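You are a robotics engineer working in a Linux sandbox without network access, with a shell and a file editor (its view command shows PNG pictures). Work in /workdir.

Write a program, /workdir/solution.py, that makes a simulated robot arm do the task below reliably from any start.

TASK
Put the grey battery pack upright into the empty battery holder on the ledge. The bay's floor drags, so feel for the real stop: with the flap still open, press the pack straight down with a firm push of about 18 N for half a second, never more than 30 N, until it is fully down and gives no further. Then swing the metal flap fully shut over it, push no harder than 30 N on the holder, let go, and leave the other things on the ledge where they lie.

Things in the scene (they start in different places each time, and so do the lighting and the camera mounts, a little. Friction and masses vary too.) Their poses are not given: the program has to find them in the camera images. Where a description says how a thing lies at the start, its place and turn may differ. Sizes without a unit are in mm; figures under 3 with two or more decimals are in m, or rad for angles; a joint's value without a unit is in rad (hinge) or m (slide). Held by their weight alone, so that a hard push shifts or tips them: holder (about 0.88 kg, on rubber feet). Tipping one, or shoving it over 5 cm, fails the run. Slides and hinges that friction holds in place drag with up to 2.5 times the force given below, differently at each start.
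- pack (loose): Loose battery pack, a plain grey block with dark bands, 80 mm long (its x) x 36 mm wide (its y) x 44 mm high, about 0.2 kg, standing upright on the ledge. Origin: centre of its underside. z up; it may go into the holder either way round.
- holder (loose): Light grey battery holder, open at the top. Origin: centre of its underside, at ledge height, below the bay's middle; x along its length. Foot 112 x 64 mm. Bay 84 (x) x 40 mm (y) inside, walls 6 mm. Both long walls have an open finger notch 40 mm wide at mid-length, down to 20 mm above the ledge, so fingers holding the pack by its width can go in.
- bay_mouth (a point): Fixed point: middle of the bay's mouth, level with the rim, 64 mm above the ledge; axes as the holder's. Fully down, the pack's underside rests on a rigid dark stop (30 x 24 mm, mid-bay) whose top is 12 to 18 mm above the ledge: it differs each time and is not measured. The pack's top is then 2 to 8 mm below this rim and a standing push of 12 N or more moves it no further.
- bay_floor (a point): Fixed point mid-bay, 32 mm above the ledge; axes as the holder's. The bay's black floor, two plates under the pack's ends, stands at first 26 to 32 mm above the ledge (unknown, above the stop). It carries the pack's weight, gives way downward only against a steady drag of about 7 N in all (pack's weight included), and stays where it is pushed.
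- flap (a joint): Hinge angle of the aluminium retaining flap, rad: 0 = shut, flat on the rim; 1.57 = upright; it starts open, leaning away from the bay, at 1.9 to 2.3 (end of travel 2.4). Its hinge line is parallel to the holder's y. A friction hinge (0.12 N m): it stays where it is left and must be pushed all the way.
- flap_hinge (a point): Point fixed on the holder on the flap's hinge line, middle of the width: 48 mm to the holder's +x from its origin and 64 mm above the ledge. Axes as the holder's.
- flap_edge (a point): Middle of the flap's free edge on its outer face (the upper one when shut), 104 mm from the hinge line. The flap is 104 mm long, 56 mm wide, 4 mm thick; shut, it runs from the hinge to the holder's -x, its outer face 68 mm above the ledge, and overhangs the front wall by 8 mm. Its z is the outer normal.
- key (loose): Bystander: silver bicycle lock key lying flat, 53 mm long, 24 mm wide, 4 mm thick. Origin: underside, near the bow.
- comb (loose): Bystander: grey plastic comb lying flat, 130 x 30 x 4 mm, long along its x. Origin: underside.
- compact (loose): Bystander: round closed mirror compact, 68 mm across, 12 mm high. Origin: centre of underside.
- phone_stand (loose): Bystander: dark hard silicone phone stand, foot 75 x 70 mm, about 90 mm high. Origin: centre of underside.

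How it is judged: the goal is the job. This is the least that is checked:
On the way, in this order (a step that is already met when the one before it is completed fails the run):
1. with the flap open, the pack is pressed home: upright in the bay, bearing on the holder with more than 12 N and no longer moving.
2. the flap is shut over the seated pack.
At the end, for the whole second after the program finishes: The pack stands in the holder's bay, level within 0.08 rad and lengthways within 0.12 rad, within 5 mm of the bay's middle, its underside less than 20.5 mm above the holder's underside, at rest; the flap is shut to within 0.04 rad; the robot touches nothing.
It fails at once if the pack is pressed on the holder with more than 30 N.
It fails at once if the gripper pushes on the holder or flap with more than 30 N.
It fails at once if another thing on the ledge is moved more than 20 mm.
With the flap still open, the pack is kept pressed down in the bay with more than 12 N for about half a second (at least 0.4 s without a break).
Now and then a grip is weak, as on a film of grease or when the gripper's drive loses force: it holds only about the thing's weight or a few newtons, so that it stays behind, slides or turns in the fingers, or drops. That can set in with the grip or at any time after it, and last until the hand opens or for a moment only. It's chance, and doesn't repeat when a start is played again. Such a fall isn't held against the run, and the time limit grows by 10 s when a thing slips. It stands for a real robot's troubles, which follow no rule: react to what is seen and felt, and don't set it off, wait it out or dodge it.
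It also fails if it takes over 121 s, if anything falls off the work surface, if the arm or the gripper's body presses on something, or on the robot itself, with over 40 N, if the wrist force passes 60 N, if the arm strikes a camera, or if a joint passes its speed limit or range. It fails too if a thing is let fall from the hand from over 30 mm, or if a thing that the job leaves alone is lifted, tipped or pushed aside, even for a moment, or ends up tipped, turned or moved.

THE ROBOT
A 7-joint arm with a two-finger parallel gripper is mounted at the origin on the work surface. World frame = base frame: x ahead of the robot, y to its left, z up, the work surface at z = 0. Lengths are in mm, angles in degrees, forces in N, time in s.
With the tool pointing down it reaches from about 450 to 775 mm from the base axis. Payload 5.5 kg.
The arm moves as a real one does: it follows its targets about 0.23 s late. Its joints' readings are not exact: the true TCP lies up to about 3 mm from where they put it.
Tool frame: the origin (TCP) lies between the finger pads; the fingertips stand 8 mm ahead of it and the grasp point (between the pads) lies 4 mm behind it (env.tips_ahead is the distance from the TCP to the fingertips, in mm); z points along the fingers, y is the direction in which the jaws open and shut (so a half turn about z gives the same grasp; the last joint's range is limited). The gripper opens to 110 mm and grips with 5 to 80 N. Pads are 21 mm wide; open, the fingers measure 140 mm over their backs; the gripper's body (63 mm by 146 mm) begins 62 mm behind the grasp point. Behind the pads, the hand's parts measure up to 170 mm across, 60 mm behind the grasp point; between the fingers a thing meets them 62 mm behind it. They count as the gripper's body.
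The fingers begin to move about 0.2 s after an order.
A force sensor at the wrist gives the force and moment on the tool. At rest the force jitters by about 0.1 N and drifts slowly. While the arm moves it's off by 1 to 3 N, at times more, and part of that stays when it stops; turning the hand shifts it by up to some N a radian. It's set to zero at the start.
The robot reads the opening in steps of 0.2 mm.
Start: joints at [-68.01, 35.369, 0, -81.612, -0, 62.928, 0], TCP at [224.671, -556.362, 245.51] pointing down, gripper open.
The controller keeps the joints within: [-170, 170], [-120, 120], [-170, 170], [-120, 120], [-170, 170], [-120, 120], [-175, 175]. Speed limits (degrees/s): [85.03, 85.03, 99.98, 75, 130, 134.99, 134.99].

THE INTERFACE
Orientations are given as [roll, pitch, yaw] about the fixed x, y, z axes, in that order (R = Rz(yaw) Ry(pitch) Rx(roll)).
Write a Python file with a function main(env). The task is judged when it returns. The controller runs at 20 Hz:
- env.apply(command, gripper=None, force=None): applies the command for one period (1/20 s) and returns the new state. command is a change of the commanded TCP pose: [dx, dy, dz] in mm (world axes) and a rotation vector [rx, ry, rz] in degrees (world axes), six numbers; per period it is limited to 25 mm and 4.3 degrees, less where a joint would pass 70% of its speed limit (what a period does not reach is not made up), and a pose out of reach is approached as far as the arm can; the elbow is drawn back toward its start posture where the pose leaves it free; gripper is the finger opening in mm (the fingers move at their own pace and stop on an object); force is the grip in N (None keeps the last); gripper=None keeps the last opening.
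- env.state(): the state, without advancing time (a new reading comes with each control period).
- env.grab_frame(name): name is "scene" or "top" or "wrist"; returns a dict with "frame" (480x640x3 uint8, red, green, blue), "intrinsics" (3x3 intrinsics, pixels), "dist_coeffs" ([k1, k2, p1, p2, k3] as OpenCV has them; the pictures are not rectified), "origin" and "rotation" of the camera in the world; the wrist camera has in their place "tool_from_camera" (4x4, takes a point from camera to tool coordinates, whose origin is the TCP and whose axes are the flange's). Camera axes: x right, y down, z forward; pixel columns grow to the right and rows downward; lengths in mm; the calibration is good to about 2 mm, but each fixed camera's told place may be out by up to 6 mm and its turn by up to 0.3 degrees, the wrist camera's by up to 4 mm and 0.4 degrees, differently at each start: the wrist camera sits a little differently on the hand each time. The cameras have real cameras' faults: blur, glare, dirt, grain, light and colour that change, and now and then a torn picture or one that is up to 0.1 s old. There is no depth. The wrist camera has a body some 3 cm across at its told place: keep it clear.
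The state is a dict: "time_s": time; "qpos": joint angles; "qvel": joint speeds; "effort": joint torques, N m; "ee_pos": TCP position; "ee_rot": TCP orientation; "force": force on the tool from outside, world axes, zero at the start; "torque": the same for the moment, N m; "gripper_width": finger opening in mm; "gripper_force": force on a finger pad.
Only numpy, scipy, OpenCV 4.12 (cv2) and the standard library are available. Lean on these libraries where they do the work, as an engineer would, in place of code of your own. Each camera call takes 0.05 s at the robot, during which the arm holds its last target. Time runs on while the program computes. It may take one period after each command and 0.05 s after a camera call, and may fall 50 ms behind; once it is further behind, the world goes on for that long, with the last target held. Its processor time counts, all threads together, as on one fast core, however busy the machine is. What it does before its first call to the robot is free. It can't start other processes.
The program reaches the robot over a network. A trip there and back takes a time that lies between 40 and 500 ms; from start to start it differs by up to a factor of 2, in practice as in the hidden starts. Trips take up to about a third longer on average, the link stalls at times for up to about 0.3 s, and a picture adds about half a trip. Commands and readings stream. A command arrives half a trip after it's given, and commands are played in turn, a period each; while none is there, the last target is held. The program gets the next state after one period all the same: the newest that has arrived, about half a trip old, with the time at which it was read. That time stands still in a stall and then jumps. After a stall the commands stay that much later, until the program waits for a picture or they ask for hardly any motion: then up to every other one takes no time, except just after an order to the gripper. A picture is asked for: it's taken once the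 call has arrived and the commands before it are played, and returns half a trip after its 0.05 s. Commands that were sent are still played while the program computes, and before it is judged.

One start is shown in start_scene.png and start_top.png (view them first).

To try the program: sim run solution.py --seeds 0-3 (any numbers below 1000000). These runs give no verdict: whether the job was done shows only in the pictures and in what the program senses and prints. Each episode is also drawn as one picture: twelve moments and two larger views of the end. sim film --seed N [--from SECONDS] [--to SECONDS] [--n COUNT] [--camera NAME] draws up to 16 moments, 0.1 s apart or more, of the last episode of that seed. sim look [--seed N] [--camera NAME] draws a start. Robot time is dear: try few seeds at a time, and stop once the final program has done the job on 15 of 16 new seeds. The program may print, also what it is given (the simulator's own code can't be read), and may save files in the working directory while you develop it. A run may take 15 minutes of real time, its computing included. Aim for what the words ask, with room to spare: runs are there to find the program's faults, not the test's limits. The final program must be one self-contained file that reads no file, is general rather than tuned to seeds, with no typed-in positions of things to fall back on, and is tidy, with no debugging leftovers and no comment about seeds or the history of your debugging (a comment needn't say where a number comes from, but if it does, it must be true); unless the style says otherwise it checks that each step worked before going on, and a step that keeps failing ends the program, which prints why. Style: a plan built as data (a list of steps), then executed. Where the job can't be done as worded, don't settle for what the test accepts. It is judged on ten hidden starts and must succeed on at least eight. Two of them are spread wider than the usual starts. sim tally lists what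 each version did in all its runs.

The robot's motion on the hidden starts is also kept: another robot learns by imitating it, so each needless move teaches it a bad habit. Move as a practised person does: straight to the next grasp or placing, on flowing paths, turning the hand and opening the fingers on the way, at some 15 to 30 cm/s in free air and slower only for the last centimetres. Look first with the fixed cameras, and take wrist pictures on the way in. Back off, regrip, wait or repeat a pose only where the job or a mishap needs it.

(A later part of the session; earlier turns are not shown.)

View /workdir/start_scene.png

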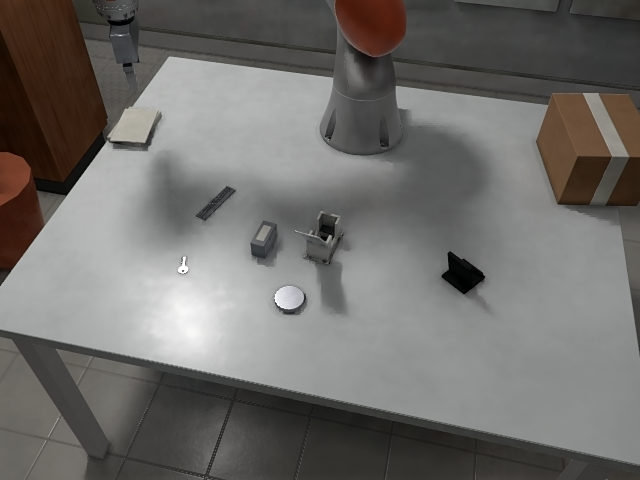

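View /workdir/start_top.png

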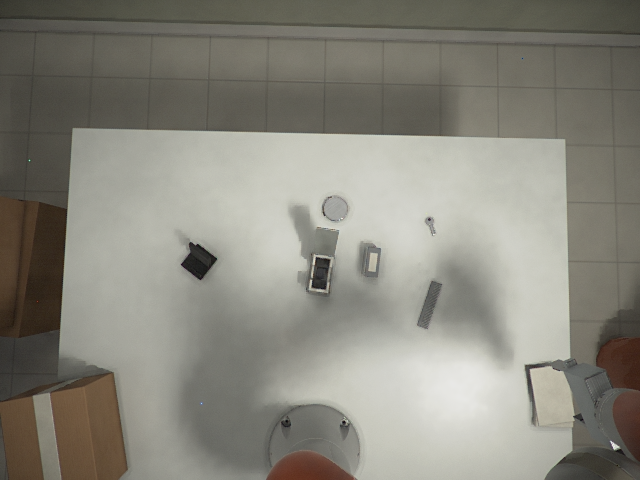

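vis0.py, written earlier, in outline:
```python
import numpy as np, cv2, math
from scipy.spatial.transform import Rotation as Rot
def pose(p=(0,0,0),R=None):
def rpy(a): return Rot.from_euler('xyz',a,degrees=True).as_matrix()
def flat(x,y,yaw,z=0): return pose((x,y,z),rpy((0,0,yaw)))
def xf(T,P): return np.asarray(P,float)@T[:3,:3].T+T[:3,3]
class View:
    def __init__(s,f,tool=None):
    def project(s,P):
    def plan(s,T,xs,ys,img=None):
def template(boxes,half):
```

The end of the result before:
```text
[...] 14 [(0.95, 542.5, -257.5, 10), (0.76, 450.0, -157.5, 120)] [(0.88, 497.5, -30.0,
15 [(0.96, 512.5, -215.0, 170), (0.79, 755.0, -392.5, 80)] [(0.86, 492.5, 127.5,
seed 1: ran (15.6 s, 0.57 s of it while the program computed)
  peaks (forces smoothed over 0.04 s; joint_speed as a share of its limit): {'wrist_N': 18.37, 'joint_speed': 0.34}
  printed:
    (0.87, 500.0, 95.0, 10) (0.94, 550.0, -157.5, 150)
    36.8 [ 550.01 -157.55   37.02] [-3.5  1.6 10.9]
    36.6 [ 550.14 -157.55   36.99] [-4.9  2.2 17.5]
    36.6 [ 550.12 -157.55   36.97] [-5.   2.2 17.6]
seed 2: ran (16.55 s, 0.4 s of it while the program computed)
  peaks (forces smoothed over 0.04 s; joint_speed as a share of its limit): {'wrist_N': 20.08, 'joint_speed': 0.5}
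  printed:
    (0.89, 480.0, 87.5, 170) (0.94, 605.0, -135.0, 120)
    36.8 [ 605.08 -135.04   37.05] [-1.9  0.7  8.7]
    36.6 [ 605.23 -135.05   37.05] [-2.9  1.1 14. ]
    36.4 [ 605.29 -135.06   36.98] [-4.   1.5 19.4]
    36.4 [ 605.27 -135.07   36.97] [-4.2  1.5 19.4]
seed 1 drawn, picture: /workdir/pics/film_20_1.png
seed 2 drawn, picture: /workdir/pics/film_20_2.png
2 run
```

```bash
cd /workdir; python3 - <<'E'
import pickle,glob,cv2,numpy as np
A=[]
for f in sorted(glob.glob('data/e*.pkl')):
    P=pickle.load(open(f,'rb'))
    A.append(np.hstack([P[k][0]['frame'][...,::-1] for k in ['pack','look','over']]))
cv2.imwrite('m.png',np.vstack(A))
cv2.imwrite('m2.png',cv2.resize(P['scene']['frame'][60:300,220:460,::-1],None,fx=4,fy=4,interpolation=cv2.INTER_CUBIC))
for i,(q,s) in enumerate(P['log'][:230]):
    if i<4 or i>38: print(i,round(s['time_s'],3),q[:3].round(2),s['ee_pos'].round(2),s['force'].round(1),round(s['gripper_width'],1),round(s['gripper_force'],1))
E
```

View /workdir/m.png

View /workdir/m2.png

View /workdir/pics/film_20_2.png

```text
0 0.717 [ 225.02 -555.98  245.4 ] [ 224.67 -556.36  245.5 ] [-0.1  0.  -0.2] 110.4 0.0
1 0.767 [ 225.98 -554.92  245.08] [ 224.69 -556.34  245.53] [-0.1 -0.1 -0.1] 110.4 0.0
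2 0.817 [ 227.55 -553.18  244.56] [ 224.64 -556.36  245.51] [0.  0.1 0.1] 110.4 0.0
3 0.867 [ 229.71 -550.79  243.85] [ 224.68 -556.38  245.52] [ 0.  -0.1  0. ] 110.4 0.0
39 2.642 [ 512.08 -237.94  150.66] [ 424.61 -337.09  179.88] [-0.2 -0.6 -0.5] 69.9 0.0
40 2.708 [ 520.41 -228.72  147.92] [ 437.3  -323.05  175.68] [-0.2  0.8 -0.8] 69.9 0.0
41 2.758 [ 528.47 -219.78  145.25] [ 446.82 -312.49  172.59] [ 0.2  1.4 -1.6] 69.9 0.0
42 2.808 [ 536.26 -211.15  142.68] [ 456.22 -302.05  169.48] [-1.1 -0.2 -1.5] 69.9 0.0
43 2.875 [ 543.75 -202.85  140.21] [ 468.61 -288.26  165.34] [-0.5  0.6 -0.5] 69.9 0.0
44 2.925 [ 550.92 -194.91  137.85] [ 477.74 -278.13  162.34] [-0.4  1.2 -0.3] 69.9 0.0
45 2.975 [ 557.75 -187.35  135.59] [ 486.74 -268.09  159.39] [ 0.4 -0.5  0.3] 69.9 0.0
46 3.008 [ 564.2  -180.2   133.46] [ 492.65 -261.51  157.45] [-0.4 -0.2  0.2] 69.9 0.0
47 3.058 [ 570.27 -173.48  131.46] [ 501.36 -251.81  154.6 ] [-0.5 -0.4  0.3] 69.9 0.0
48 3.117 [ 575.93 -167.21  129.59] [ 511.24 -240.77  151.31] [ 0.5  0.5 -0.1] 69.9 0.0
49 3.175 [ 581.15 -161.42  127.87] [ 520.82 -230.04  148.14] [ 0.4 -0.5  0.1] 69.9 0.0
50 3.225 [ 585.92 -156.14  126.3 ] [ 528.75 -221.18  145.52] [ 0.6 -0.8 -0.3] 69.9 0.0
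51 3.275 [ 590.21 -151.39  124.88] [ 536.39 -212.64  142.98] [ 0.3  0.3 -1.1] 69.9 0.0
52 3.325 [ 594.   -147.19  123.63] [ 543.75 -204.39  140.54] [ 0.7 -0.5 -0.1] 69.9 0.0
53 3.367 [ 597.27 -143.57  122.55] [ 549.63 -197.79  138.6 ] [-0.1 -0.5  0.3] 69.9 0.0
54 3.417 [ 599.99 -140.55  121.65] [ 556.37 -190.2   136.36] [0.2 0.4 0.3] 69.9 0.0
55 3.483 [ 602.15 -138.16  120.94] [ 564.76 -180.75  133.55] [-0.1  0.7  0. ] 69.9 0.0
56 3.508 [ 603.72 -136.42  120.42] [ 567.73 -177.41  132.57] [1.  0.8 0.7] 69.9 0.0
57 3.558 [ 604.68 -135.36  120.11] [ 573.41 -171.02  130.71] [ 1.   1.  -0.1] 69.9 0.0
58 3.583 [ 605. -135.  120.] [ 576.08 -168.02  129.83] [0.7 0.5 0.3] 69.9 0.0
59 3.617 [ 605. -135.  120.] [ 579.42 -164.19  128.66] [-0.3 -0.5  0. ] 69.9 0.0
60 3.725 [ 605. -135.  120.] [ 588.99 -153.34  125.45] [-0.  -0.1  0.2] 69.9 0.0
61 3.767 [ 605. -135.  120.] [ 592.01 -149.87  124.39] [-0.3  1.1 -0.1] 69.9 0.0
62 3.817 [ 605. -135.  120.] [ 595.21 -146.21  123.29] [0.3 0.9 0.4] 69.9 0.0
63 3.867 [ 605. -135.  120.] [ 597.89 -143.14  122.41] [0.4 0.5 0.6] 69.9 0.0
64 3.925 [ 605. -135.  120.] [ 600.29 -140.39  121.59] [0.6 0.9 0.3] 69.9 0.0
65 3.975 [ 605. -135.  120.] [ 601.76 -138.65  121.08] [ 0.5  0.7 -0.1] 69.9 0.0
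66 4.025 [ 605. -135.  120.] [ 602.77 -137.51  120.73] [ 0.6  0.1 -0.3] 69.9 0.0
67 4.083 [ 605. -135.  120.] [ 603.6  -136.58  120.45] [ 0.5 -0.2 -0.1] 69.9 0.0
68 4.108 [ 605. -135.  120.] [ 603.83 -136.29  120.34] [0.2 0.1 0.1] 69.9 0.0
69 4.158 [ 605. -135.  120.] [ 604.2  -135.86  120.22] [-0.3  0.1  0.2] 69.9 0.0
70 4.208 [ 605. -135.  120.] [ 604.48 -135.58  120.2 ] [-0.   0.1  0.2] 69.9 0.0
71 4.633 [ 605.   -135.    119.17] [ 604.96 -135.03  120.01] [ 0.1 -0.1  0.3] 69.9 0.0
72 4.683 [ 605.   -135.    116.82] [ 604.96 -135.02  119.99] [ 0.1 -0.2  0.2] 69.9 0.0
73 4.725 [ 605.   -135.    113.16] [ 604.97 -134.99  120.  ] [ 0.2 -0.1  0.3] 69.9 0.0
74 4.733 [ 605.   -135.    108.38] [ 604.96 -135.    119.99] [ 0.2 -0.   0.3] 69.9 0.0
75 4.733 [ 605.   -135.    102.68] [ 604.96 -135.    119.99] [ 0.2 -0.   0.3] 69.9 0.0
76 4.733 [ 605.   -135.     96.28] [ 604.96 -135.    119.99] [ 0.2 -0.   0.3] 69.9 0.0
77 4.933 [ 605.   -135.     89.37] [ 604.99 -135.02  119.71] [ 0.1 -0.1  0.5] 69.9 0.0
78 4.95 [ 605.   -135.     82.16] [ 604.97 -134.99  119.56] [ 0.1 -0.   0.5] 69.9 0.0
79 5.0 [ 605.   -135.     74.84] [ 605.   -135.04  119.05] [-0.  -0.1 -0.3] 69.9 0.0
80 5.05 [ 605.   -135.     67.63] [ 604.98 -135.04  118.44] [-0.2  0.   0.2] 69.9 0.0
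81 5.133 [ 605.   -135.     60.72] [ 605.05 -134.98  116.75] [-0.1 -0.4  0.8] 69.9 0.0
82 5.175 [ 605.   -135.     54.32] [ 605.08 -135.04  115.07] [ 0.  -0.3  0.7] 69.9 0.0
83 5.225 [ 605.   -135.     48.62] [ 605.1  -135.05  112.19] [ 0.1 -0.1  0.6] 69.9 0.0
84 5.292 [ 605.   -135.     43.84] [ 605.15 -135.07  106.92] [-0.2  0.4  0.4] 69.9 0.0
85 5.333 [ 605.   -135.     40.18] [ 605.2  -135.05  102.89] [0.  0.1 0.3] 69.9 0.0
86 5.383 [ 605.   -135.     37.83] [ 605.2  -135.05   97.35] [-0.2  0.6  0. ] 69.9 0.0
87 5.425 [ 605. -135.   37.] [ 605.19 -135.03   92.29] [-0.3  0.7  0.5] 69.9 0.0
88 5.475 [ 605. -135.   37.] [ 605.19 -135.08   85.94] [ 0.1 -0.4  0.1] 69.9 0.0
89 5.525 [ 605. -135.   37.] [ 605.23 -135.09   79.38] [-1.2  0.   0.3] 69.9 0.0
90 5.567 [ 605. -135.   37.] [ 605.23 -135.03   73.86] [-0.7  0.7  0.3] 69.9 0.0
91 5.617 [ 605. -135.   37.] [ 605.21 -135.06   67.39] [-0.   0.1  0.1] 69.9 0.0
92 5.667 [ 605. -135.   37.] [ 605.17 -135.06   61.2 ] [ 0.3 -0.3 -1.1] 69.9 0.0
93 5.733 [ 605. -135.   37.] [ 605.17 -135.03   53.92] [ 0.5 -0.6 -0.6] 69.9 0.0
94 5.775 [ 605. -135.   37.] [ 605.07 -135.03   49.95] [ 0.1 -0.4 -0.1] 69.9 0.0
95 5.825 [ 605. -135.   37.] [ 605.03 -135.02   46.12] [ 0.1  0.1 -0.9] 69.9 0.0
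96 5.883 [ 605. -135.   37.] [ 604.94 -134.97   42.84] [ 0.3 -0.8 -0.5] 69.9 0.0
97 5.925 [ 605. -135.   37.] [ 604.93 -134.96   41.2 ] [-0.4 -0.5 -0.2] 69.9 0.0
98 5.975 [ 605. -135.   37.] [ 604.96 -135.02   39.83] [-0.1  0.3 -0.4] 69.9 0.0
99 5.992 [ 605. -135.   37.] [ 604.94 -134.99   39.47] [-0.   0.1 -0.4] 69.9 0.0
100 6.042 [ 605. -135.   37.] [ 604.97 -135.03   38.66] [-0.1  0.3 -0.1] 69.9 0.0
101 6.125 [ 605. -135.   37.] [ 604.96 -135.02   37.83] [0.1 0.1 0. ] 69.9 0.0
102 6.167 [ 605. -135.   37.] [ 604.96 -135.02   37.58] [0.  0.  0.1] 69.9 0.0
103 6.217 [ 605. -135.   37.] [ 604.94 -135.03   37.37] [ 0.1 -0.1  0. ] 69.9 0.0
104 6.267 [ 605. -135.   37.] [ 604.98 -134.99   37.27] [ 0.2 -0.2  0.1] 67.0 0.0
105 6.333 [ 605. -135.   37.] [ 605.   -135.01   37.16] [ 0.2 -0.1 -0. ] 47.0 0.0
106 6.383 [ 605. -135.   37.] [ 604.96 -135.01   37.08] [-1.6  0.8  2.5] 35.6 49.9
107 6.425 [ 605. -135.   37.] [ 604.99 -135.02   37.09] [-0.3  0.1  1.9] 35.6 49.9
108 6.475 [ 605. -135.   37.] [ 605.   -135.05   37.11] [-0.6  0.2  2.5] 35.6 49.9
109 6.542 [ 605. -135.   37.] [ 605.03 -134.99   37.12] [-0.7  0.3  2.9] 35.6 49.9
110 6.583 [ 605. -135.   37.] [ 605.01 -135.02   37.1 ] [-0.7  0.3  2.9] 35.6 49.9
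111 6.633 [ 605. -135.   37.] [ 604.99 -135.01   37.09] [-0.9  0.4  3.2] 35.6 49.9
112 6.683 [ 605. -135.   37.] [ 605.01 -135.03   37.11] [-1.   0.4  3.2] 35.6 49.9
113 6.733 [ 605. -135.   37.] [ 604.99 -135.04   37.09] [-1.   0.3  3.4] 35.6 49.9
114 6.783 [ 605. -135.   37.] [ 605.02 -135.     37.1 ] [-0.8  0.2  3.2] 35.6 49.9
115 6.833 [ 605. -135.   37.] [ 604.99 -135.03   37.1 ] [-0.9  0.4  3.3] 35.6 49.9
116 6.883 [ 605. -135.   37.] [ 605.01 -135.04   37.1 ] [-0.8  0.3  3.2] 35.6 49.9
117 6.933 [ 605. -135.   37.] [ 604.97 -135.04   37.08] [-0.8  0.2  3.3] 35.6 49.9
118 7.433 [ 605.  -135.    36.8] [ 605.01 -135.03   37.09] [-0.8  0.2  3.3] 35.6 49.9
119 7.483 [ 605.  -135.    36.8] [ 604.99 -135.05   37.1 ] [-0.8  0.3  3.2] 35.6 49.9
120 7.533 [ 605.  -135.    36.8] [ 604.98 -135.     37.09] [-0.7  0.2  3.3] 35.6 49.9
121 7.55 [ 605.  -135.    36.8] [ 605.01 -135.     37.1 ] [-0.8  0.3  3.3] 35.6 49.9
122 7.592 [ 605.  -135.    36.8] [ 605.   -135.02   37.09] [-0.8  0.3  3.3] 35.6 49.9
123 7.683 [ 605.  -135.    36.8] [ 605.   -135.01   37.06] [-1.1  0.2  4.7] 35.6 49.9
124 7.717 [ 605.  -135.    36.8] [ 605.03 -135.06   37.08] [-1.2  0.5  5.5] 35.6 49.9
125 7.767 [ 605.  -135.    36.8] [ 605.07 -135.     37.1 ] [-1.4  0.6  6.4] 35.6 49.9
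126 7.833 [ 605.  -135.    36.8] [ 605.06 -135.05   37.05] [-1.6  0.5  7.3] 35.6 49.9
127 7.85 [ 605.  -135.    36.8] [ 605.04 -135.02   37.04] [-1.7  0.7  7.6] 35.6 49.9
128 7.892 [ 605.  -135.    36.8] [ 605.06 -135.03   37.04] [-1.7  0.6  7.8] 35.6 49.9
129 7.983 [ 605.  -135.    36.8] [ 605.06 -135.03   37.04] [-1.8  0.7  8.3] 35.6 49.9
130 8.033 [ 605.  -135.    36.8] [ 605.06 -135.04   37.04] [-1.8  0.7  8.5] 35.6 49.9
131 8.083 [ 605.  -135.    36.8] [ 605.12 -135.09   37.08] [-1.9  0.8  8.6] 35.6 49.9
132 8.133 [ 605.  -135.    36.8] [ 605.08 -135.04   37.05] [-1.9  0.7  8.7] 35.6 49.9
133 8.15 [ 605.  -135.    36.6] [ 605.09 -135.05   37.04] [-1.7  0.8  8.6] 35.6 49.9
134 8.183 [ 605.  -135.    36.6] [ 605.08 -135.04   37.05] [-1.9  0.6  8.7] 35.6 49.9
135 8.283 [ 605.  -135.    36.6] [ 605.09 -135.02   37.06] [-1.8  0.8  8.7] 35.6 49.9
136 8.342 [ 605.  -135.    36.6] [ 605.09 -135.05   37.05] [-2.   0.8  8.7] 35.6 49.9
137 8.383 [ 605.  -135.    36.6] [ 605.1  -135.04   37.06] [-2.1  0.7  9. ] 35.6 49.9
138 8.433 [ 605.  -135.    36.6] [ 605.09 -135.06   37.04] [-2.6  0.9 10.5] 35.6 49.9
139 8.483 [ 605.  -135.    36.6] [ 605.15 -135.04   37.05] [-2.3  0.9 11.3] 35.6 49.9
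140 8.533 [ 605.  -135.    36.6] [ 605.14 -135.07   37.03] [-2.6  1.1 12.3] 35.6 49.9
141 8.583 [ 605.  -135.    36.6] [ 605.16 -135.02   37.05] [-2.6  1.1 12.7] 35.6 49.9
142 8.6 [ 605.  -135.    36.6] [ 605.16 -135.07   37.03] [-2.6  1.  13. ] 35.6 49.9
143 8.633 [ 605.  -135.    36.6] [ 605.19 -135.08   37.04] [-2.7  1.  13.3] 35.6 49.9
144 8.708 [ 605.  -135.    36.6] [ 605.16 -135.09   37.  ] [-2.7  1.  13.5] 35.6 49.9
145 8.775 [ 605.  -135.    36.6] [ 605.19 -135.04   37.03] [-2.8  1.1 13.9] 35.6 49.9
146 8.825 [ 605.  -135.    36.6] [ 605.22 -135.03   37.02] [-2.8  1.1 14. ] 35.6 49.9
147 8.875 [ 605.  -135.    36.6] [ 605.23 -135.05   37.05] [-2.9  1.1 14. ] 35.6 49.9
148 8.933 [ 605.  -135.    36.4] [ 605.17 -135.06   37.  ] [-2.9  1.1 14.1] 35.6 49.9
149 8.967 [ 605.  -135.    36.4] [ 605.18 -135.05   37.02] [-3.   1.1 14. ] 35.6 49.9
150 9.017 [ 605.  -135.    36.4] [ 605.18 -135.06   37.01] [-3.   1.1 14.1] 35.6 49.9
151 9.058 [ 605.  -135.    36.4] [ 605.15 -135.1    37.  ] [-3.   1.1 14.2] 35.6 49.9
152 9.108 [ 605.  -135.    36.4] [ 605.22 -135.03   37.04] [-3.   1.2 14.1] 35.6 49.9
153 9.183 [ 605.  -135.    36.4] [ 605.19 -135.1    37.  ] [-3.5  1.3 15.7] 35.6 49.9
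154 9.233 [ 605.  -135.    36.4] [ 605.2  -135.06   36.99] [-3.3  1.3 16.6] 35.6 49.9
155 9.267 [ 605.  -135.    36.4] [ 605.22 -135.05   36.99] [-3.4  1.3 17.1] 35.6 49.9
156 9.317 [ 605.  -135.    36.4] [ 605.23 -135.07   36.98] [-3.6  1.4 17.9] 35.6 49.9
157 9.383 [ 605.  -135.    36.4] [ 605.26 -135.07   36.98] [-3.8  1.4 18.6] 35.6 49.9
158 9.433 [ 605.  -135.    36.4] [ 605.26 -135.06   36.95] [-3.7  1.7 19. ] 35.6 49.9
159 9.483 [ 605.  -135.    36.4] [ 605.3  -135.07   36.99] [-3.9  1.6 19.1] 35.6 49.9
160 9.492 [ 605.  -135.    36.4] [ 605.29 -135.08   36.99] [-3.8  1.5 19. ] 35.6 49.9
161 9.525 [ 605.  -135.    36.4] [ 605.3  -135.05   36.99] [-4.   1.5 19.3] 35.6 49.9
162 9.617 [ 605.  -135.    36.4] [ 605.29 -135.06   36.98] [-4.   1.5 19.4] 35.6 49.9
163 9.617 [ 605.  -135.    36.4] [ 605.29 -135.06   36.98] [-4.   1.5 19.4] 35.6 49.9
164 9.717 [ 605.  -135.    36.4] [ 605.29 -135.05   36.96] [-3.9  1.5 19.7] 35.6 49.9
165 9.75 [ 605.  -135.    36.4] [ 605.27 -135.05   36.96] [-4.   1.5 19.7] 35.6 49.9
166 9.808 [ 605.  -135.    36.4] [ 605.25 -135.09   36.96] [-4.   1.6 19.6] 35.6 49.9
167 9.858 [ 605.  -135.    36.4] [ 605.29 -135.12   36.99] [-4.   1.5 19.6] 35.6 49.9
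168 9.933 [ 605.  -135.    36.4] [ 605.27 -135.07   36.97] [-4.   1.5 19.6] 35.6 49.9
169 9.983 [ 605.  -135.    36.4] [ 605.29 -135.09   36.98] [-4.1  1.6 19.6] 35.6 49.9
170 10.017 [ 605.  -135.    36.4] [ 605.31 -135.07   36.98] [-4.   1.5 19.5] 35.6 49.9
171 10.067 [ 605.  -135.    36.4] [ 605.26 -135.11   36.97] [-4.1  1.4 19.6] 35.6 49.9
172 10.108 [ 605.  -135.    36.4] [ 605.28 -135.03   36.95] [-4.1  1.6 19.5] 35.6 49.9
173 10.158 [ 605.  -135.    36.4] [ 605.29 -135.07   36.99] [-4.   1.6 19.6] 35.6 49.9
174 10.233 [ 605.  -135.    36.4] [ 605.27 -135.07   36.95] [-4.1  1.5 19.6] 35.6 49.9
175 10.292 [ 605.  -135.    36.4] [ 605.3  -135.07   36.99] [-4.1  1.5 19.5] 35.6 49.9
176 10.333 [ 605.  -135.    36.4] [ 605.31 -135.04   36.99] [-4.1  1.6 19.6] 35.6 49.9
177 10.383 [ 605.  -135.    36.4] [ 605.27 -135.1    36.98] [-4.1  1.7 19.6] 35.6 49.9
178 10.433 [ 605.  -135.    36.4] [ 605.29 -135.07   36.98] [-4.   1.6 19.6] 35.6 49.9
179 10.475 [ 605.  -135.    36.4] [ 605.26 -135.08   36.96] [-4.   1.5 19.4] 35.6 49.9
180 10.525 [ 605.  -135.    36.4] [ 605.29 -135.1    36.98] [-4.1  1.6 19.4] 35.6 49.9
181 10.583 [ 605.  -135.    36.4] [ 605.28 -135.06   36.97] [-3.9  1.4 19.5] 35.6 49.9
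182 10.633 [ 605.  -135.    36.4] [ 605.27 -135.07   36.97] [-4.2  1.5 19.4] 35.6 49.9
183 10.683 [ 605.   -135.     37.84] [ 605.28 -135.05   36.96] [-4.1  1.5 19.4] 35.6 49.9
184 10.733 [ 605.   -135.     41.86] [ 605.26 -135.1    36.97] [-4.1  1.6 19.7] 35.6 49.9
185 10.775 [ 605.   -135.     48.04] [ 605.28 -135.06   36.97] [-4.   1.6 19.6] 35.6 49.9
186 10.825 [ 605.   -135.     55.95] [ 605.3  -135.06   37.  ] [-4.   1.6 19.5] 35.6 49.9
187 10.883 [ 605.   -135.     65.15] [ 605.26 -135.06   36.95] [-4.1  1.5 19.5] 35.6 49.9
188 10.933 [ 605.   -135.     75.21] [ 605.28 -135.06   37.  ] [-2.8  1.  15.2] 35.6 49.9
189 10.983 [ 605.  -135.    85.7] [ 605.23 -135.03   37.13] [ 0.4 -0.  -2.1] 35.6 49.9
190 11.025 [ 605.   -135.     96.19] [ 604.96 -135.     37.69] [-0.2 -0.  -2.7] 35.6 49.9
191 11.083 [ 605.   -135.    106.25] [ 604.81 -134.97   39.95] [-0.1 -0.1 -2.5] 35.6 49.9
192 11.133 [ 605.   -135.    115.45] [ 604.79 -134.97   43.25] [-0.3  0.3 -3. ] 35.6 49.9
193 11.175 [ 605.   -135.    123.36] [ 604.82 -134.98   47.12] [-0.2  0.3 -3.1] 35.6 49.9
194 11.225 [ 605.   -135.    129.54] [ 604.88 -134.99   53.03] [ 0.2 -0.3 -2.4] 35.6 49.9
195 11.275 [ 605.   -135.    133.56] [ 604.96 -135.05   60.2 ] [-0.1  0.7 -2.1] 35.6 49.9
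196 11.308 [ 605. -135.  135.] [ 605.02 -135.04   65.54] [-0.5 -0.3 -2.1] 35.6 49.9
197 11.358 [ 604.19 -134.02  135.  ] [ 605.16 -135.05   74.23] [-0.4 -0.8 -2.8] 35.6 49.9
198 11.425 [ 601.85 -131.19  135.  ] [ 605.3  -135.08   86.39] [ 0.8  0.8 -1. ] 35.6 49.9
199 11.483 [ 598.13 -126.71  135.  ] [ 605.38 -135.1    97.  ] [-0.2  0.3 -0.9] 35.6 49.9
200 11.525 [ 593.2  -120.76  135.  ] [ 605.42 -135.11  104.19] [ 0.2 -0.1 -1.5] 35.6 49.9
201 11.575 [ 587.2  -113.51  135.  ] [ 605.45 -135.12  112.  ] [ 0.6 -0.2 -0.5] 35.6 49.9
202 11.633 [ 580.28 -105.17  135.  ] [ 605.41 -135.09  119.49] [ 0.1  0.2 -0.5] 35.6 49.9
203 11.692 [572.6 -95.9 135. ] [ 605.17 -134.87  124.96] [ 0.3 -0.3 -0.6] 35.6 49.9
204 11.733 [564.3  -85.89 135.  ] [ 604.72 -134.29  127.75] [ 0.9 -0.2 -0.3] 35.6 49.9
205 11.733 [555.55 -75.33 135.  ] [ 604.72 -134.29  127.75] [ 0.9 -0.2 -0.3] 35.6 49.9
206 11.775 [546.5  -64.41 135.  ] [ 603.73 -133.33  129.73] [ 1.1 -1.  -0.4] 35.6 49.9
207 11.875 [537.29 -53.29 135.  ] [ 599.28 -128.    132.65] [ 1.6 -1.6 -0.9] 35.6 49.9
208 11.942 [528.08 -42.18 135.  ] [ 594.2  -121.85  133.62] [ 1.8 -1.5 -0.4] 35.6 49.9
209 11.975 [519.03 -31.26 135.  ] [ 591.05 -118.    133.94] [ 1.5 -0.6 -0.7] 35.6 49.9
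210 12.025 [510.28 -20.7  135.  ] [ 585.63 -111.27  134.29] [ 0.8 -1.  -1.7] 35.6 49.9
211 12.058 [501.99 -10.69 135.  ] [ 581.5  -106.22  134.43] [ 0.9 -0.5 -1.6] 35.6 49.9
212 12.108 [494.3   -1.42 135.  ] [574.77 -97.89 134.59] [ 0.6 -0.7 -1.8] 35.6 49.9
213 12.167 [487.39   6.93 135.  ] [566.12 -87.15 134.72] [ 1.5  0.6 -3.4] 35.6 49.9
214 12.225 [481.38  14.17 135.  ] [556.77 -75.62 134.77] [ 2.5 -1.8 -1.1] 35.6 49.9
215 12.283 [476.45  20.12 135.  ] [546.94 -63.56 134.82] [ 0.1 -1.  -0.7] 35.6 49.9
216 12.333 [472.74  24.61 135.  ] [538.37 -52.98 134.86] [ 0.9  0.2 -0.9] 35.6 49.9
217 12.35 [470.4   27.43 135.  ] [535.49 -49.45 134.86] [-0.1  0.4 -0.8] 35.6 49.9
218 12.4 [469.58  28.41 135.  ] [526.88 -38.88 134.89] [-0.3  1.5 -0.6] 35.6 49.9
219 12.425 [469.58  28.41 135.  ] [522.6  -33.73 134.88] [-0.3  1.6 -0.7] 35.6 49.9
220 12.475 [469.58  28.41 135.  ] [514.32 -23.69 134.93] [-0.3 -0.8 -1.2] 35.6 49.9
221 12.558 [469.58  28.41 135.  ] [501.39  -8.2  134.92] [-0.3  0.3 -1.4] 35.6 49.9
222 12.583 [469.58  28.41 135.  ] [497.83  -3.98 134.93] [-0.5  0.3 -2.2] 35.6 49.9
223 12.683 [469.58  28.41 135.  ] [485.61  10.32 134.95] [-1.2  1.3 -0.5] 35.6 49.9
224 12.733 [469.58  28.41 135.  ] [480.97  15.63 134.96] [ 0.   1.2 -1. ] 35.6 49.9
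225 12.792 [469.58  28.41 135.  ] [476.96  20.21 134.96] [-0.5  1.9 -0.9] 35.6 49.9
226 12.842 [469.58  28.41 135.  ] [474.57  22.87 134.96] [-0.4  2.  -1.1] 35.6 49.9
227 12.858 [469.58  28.41 135.  ] [473.97  23.52 134.97] [-0.7  1.9 -1.2] 35.6 49.9
228 12.875 [469.58  28.41 135.  ] [473.41  24.15 134.97] [-0.8  1.6 -0.9] 35.6 49.9
229 12.925 [469.58  28.41 135.  ] [472.11  25.57 134.97] [-0.7  0.7 -1.5] 35.6 49.9
```

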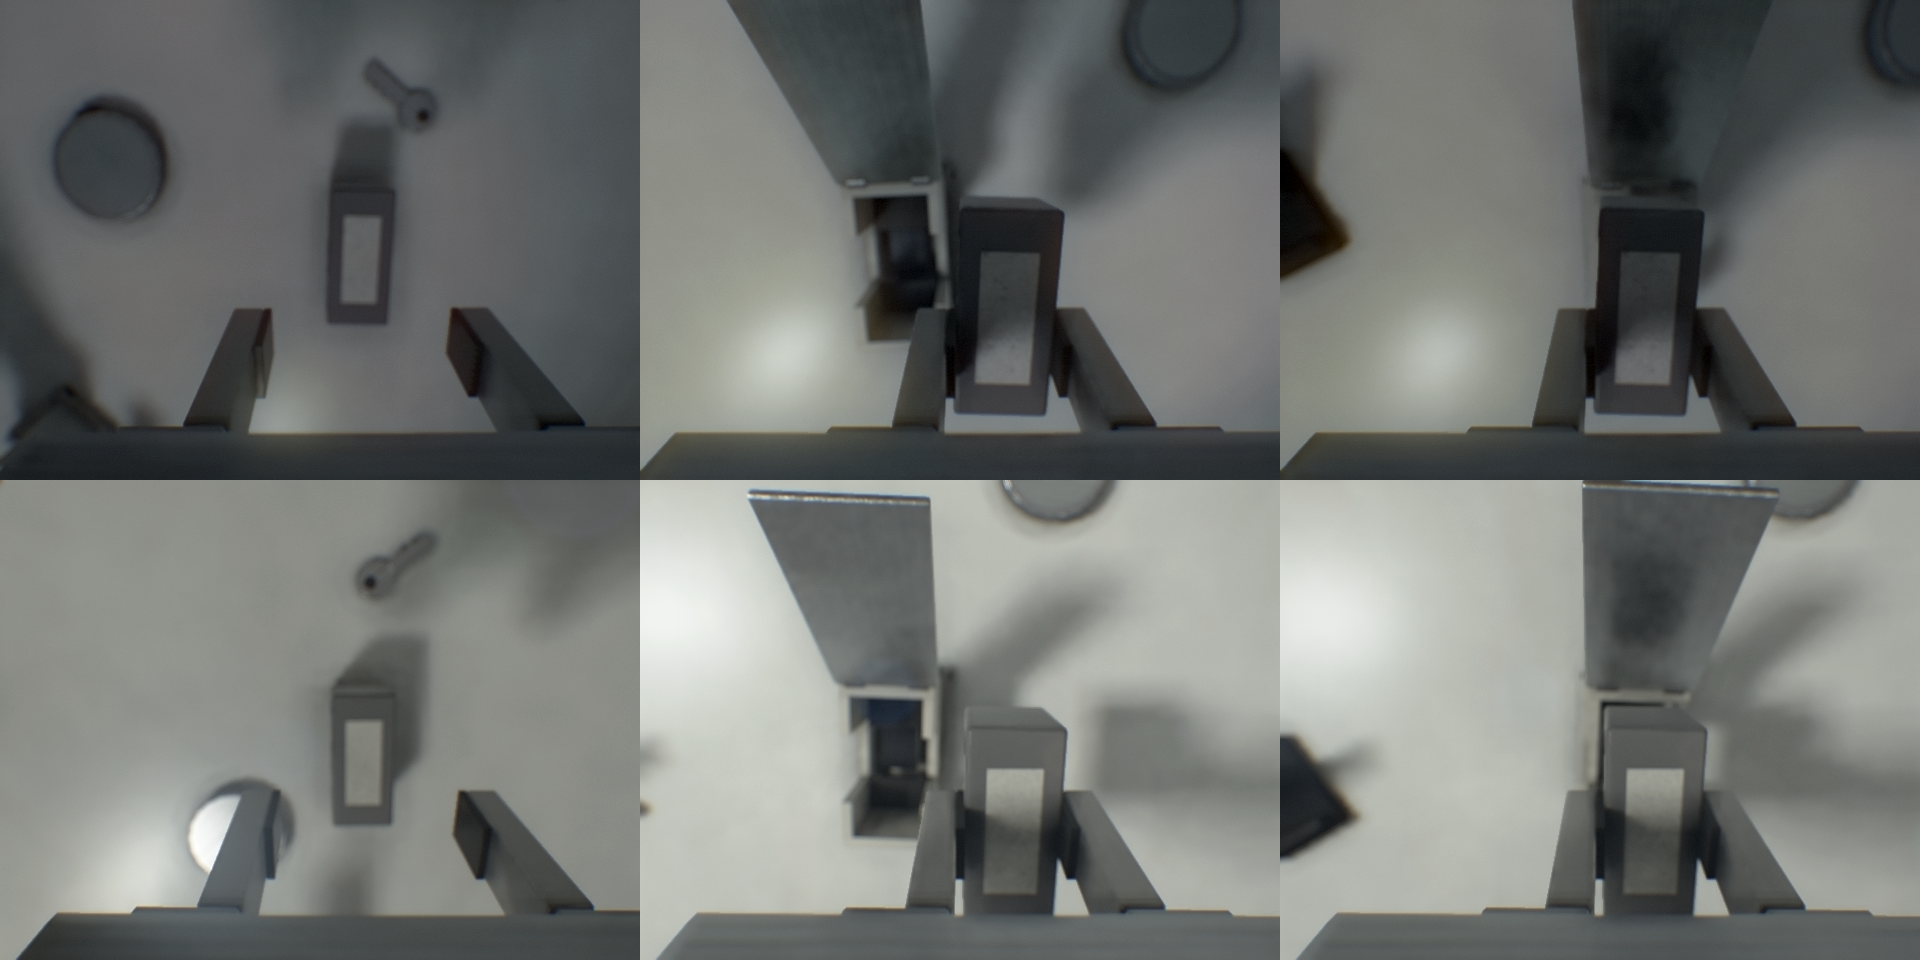

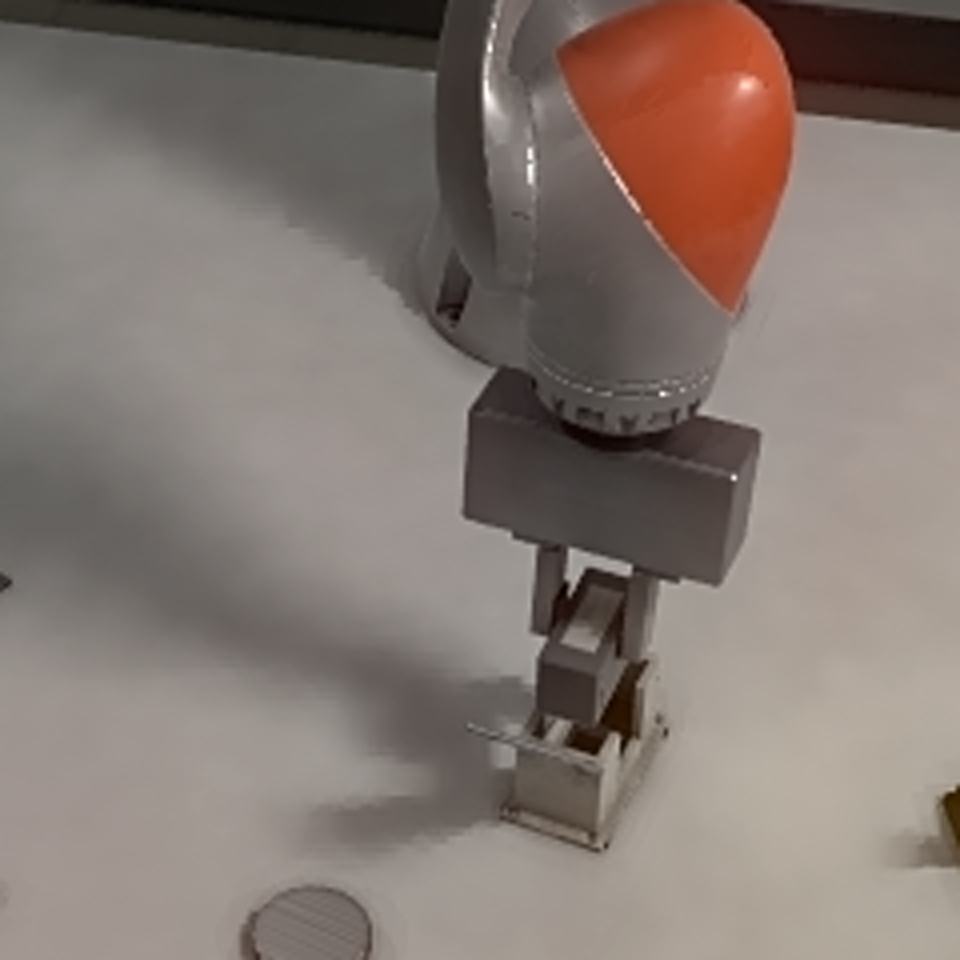

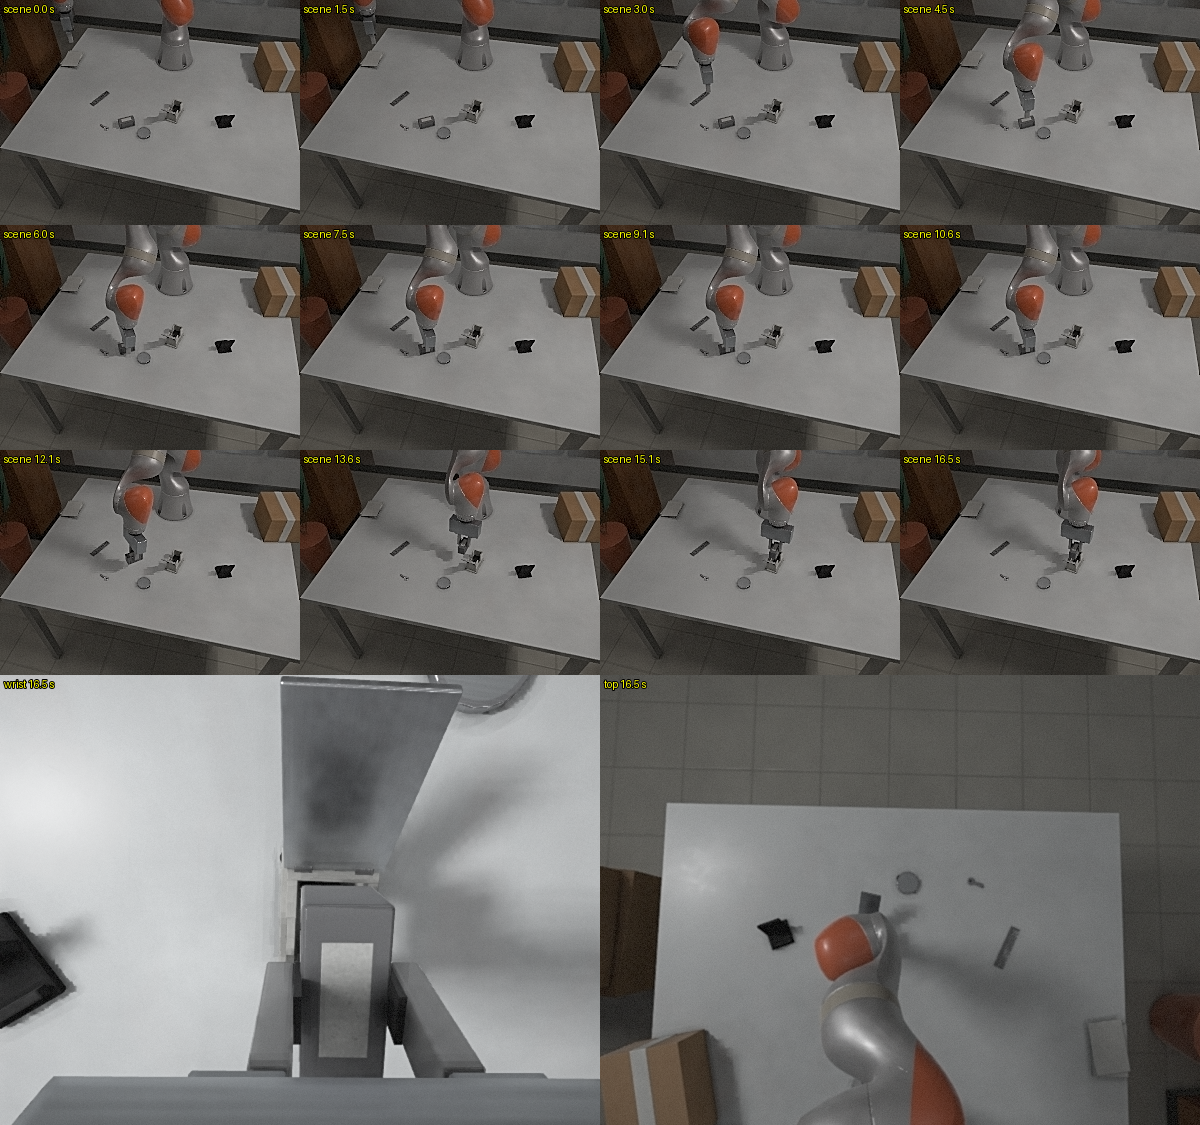

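```bash
cd /workdir; cat > z.py <<'E'
from vis0 import *
import pickle,glob
A=[]
for f in sorted(glob.glob('data/e*.pkl')):
    P=pickle.load(open(f,'rb')); w=lambda y:(y+90)%180-90
    v=View(*P['look'][:2]); h=P['h']
    xs=np.arange(-70,70,.15); ys=np.arange(-40,40,.15)
    a=v.plan(flat(h[1],h[2],w(h[3]),64),xs,ys,v.rgb)
    Tp=P['look'][1]@np.linalg.inv(P['grip'][1])@flat(P['p'][1],P['p'][2],w(P['p'][3]),44)
    b=v.plan(Tp,xs,ys,v.rgb)
    A.append(np.hstack([cv2.normalize(x,None,0,255,cv2.NORM_MINMAX) for x in (a,b)])[...,::-1])
cv2.imwrite('m.png',np.vstack(A))
E
python3 z.py
```

View /workdir/m.png

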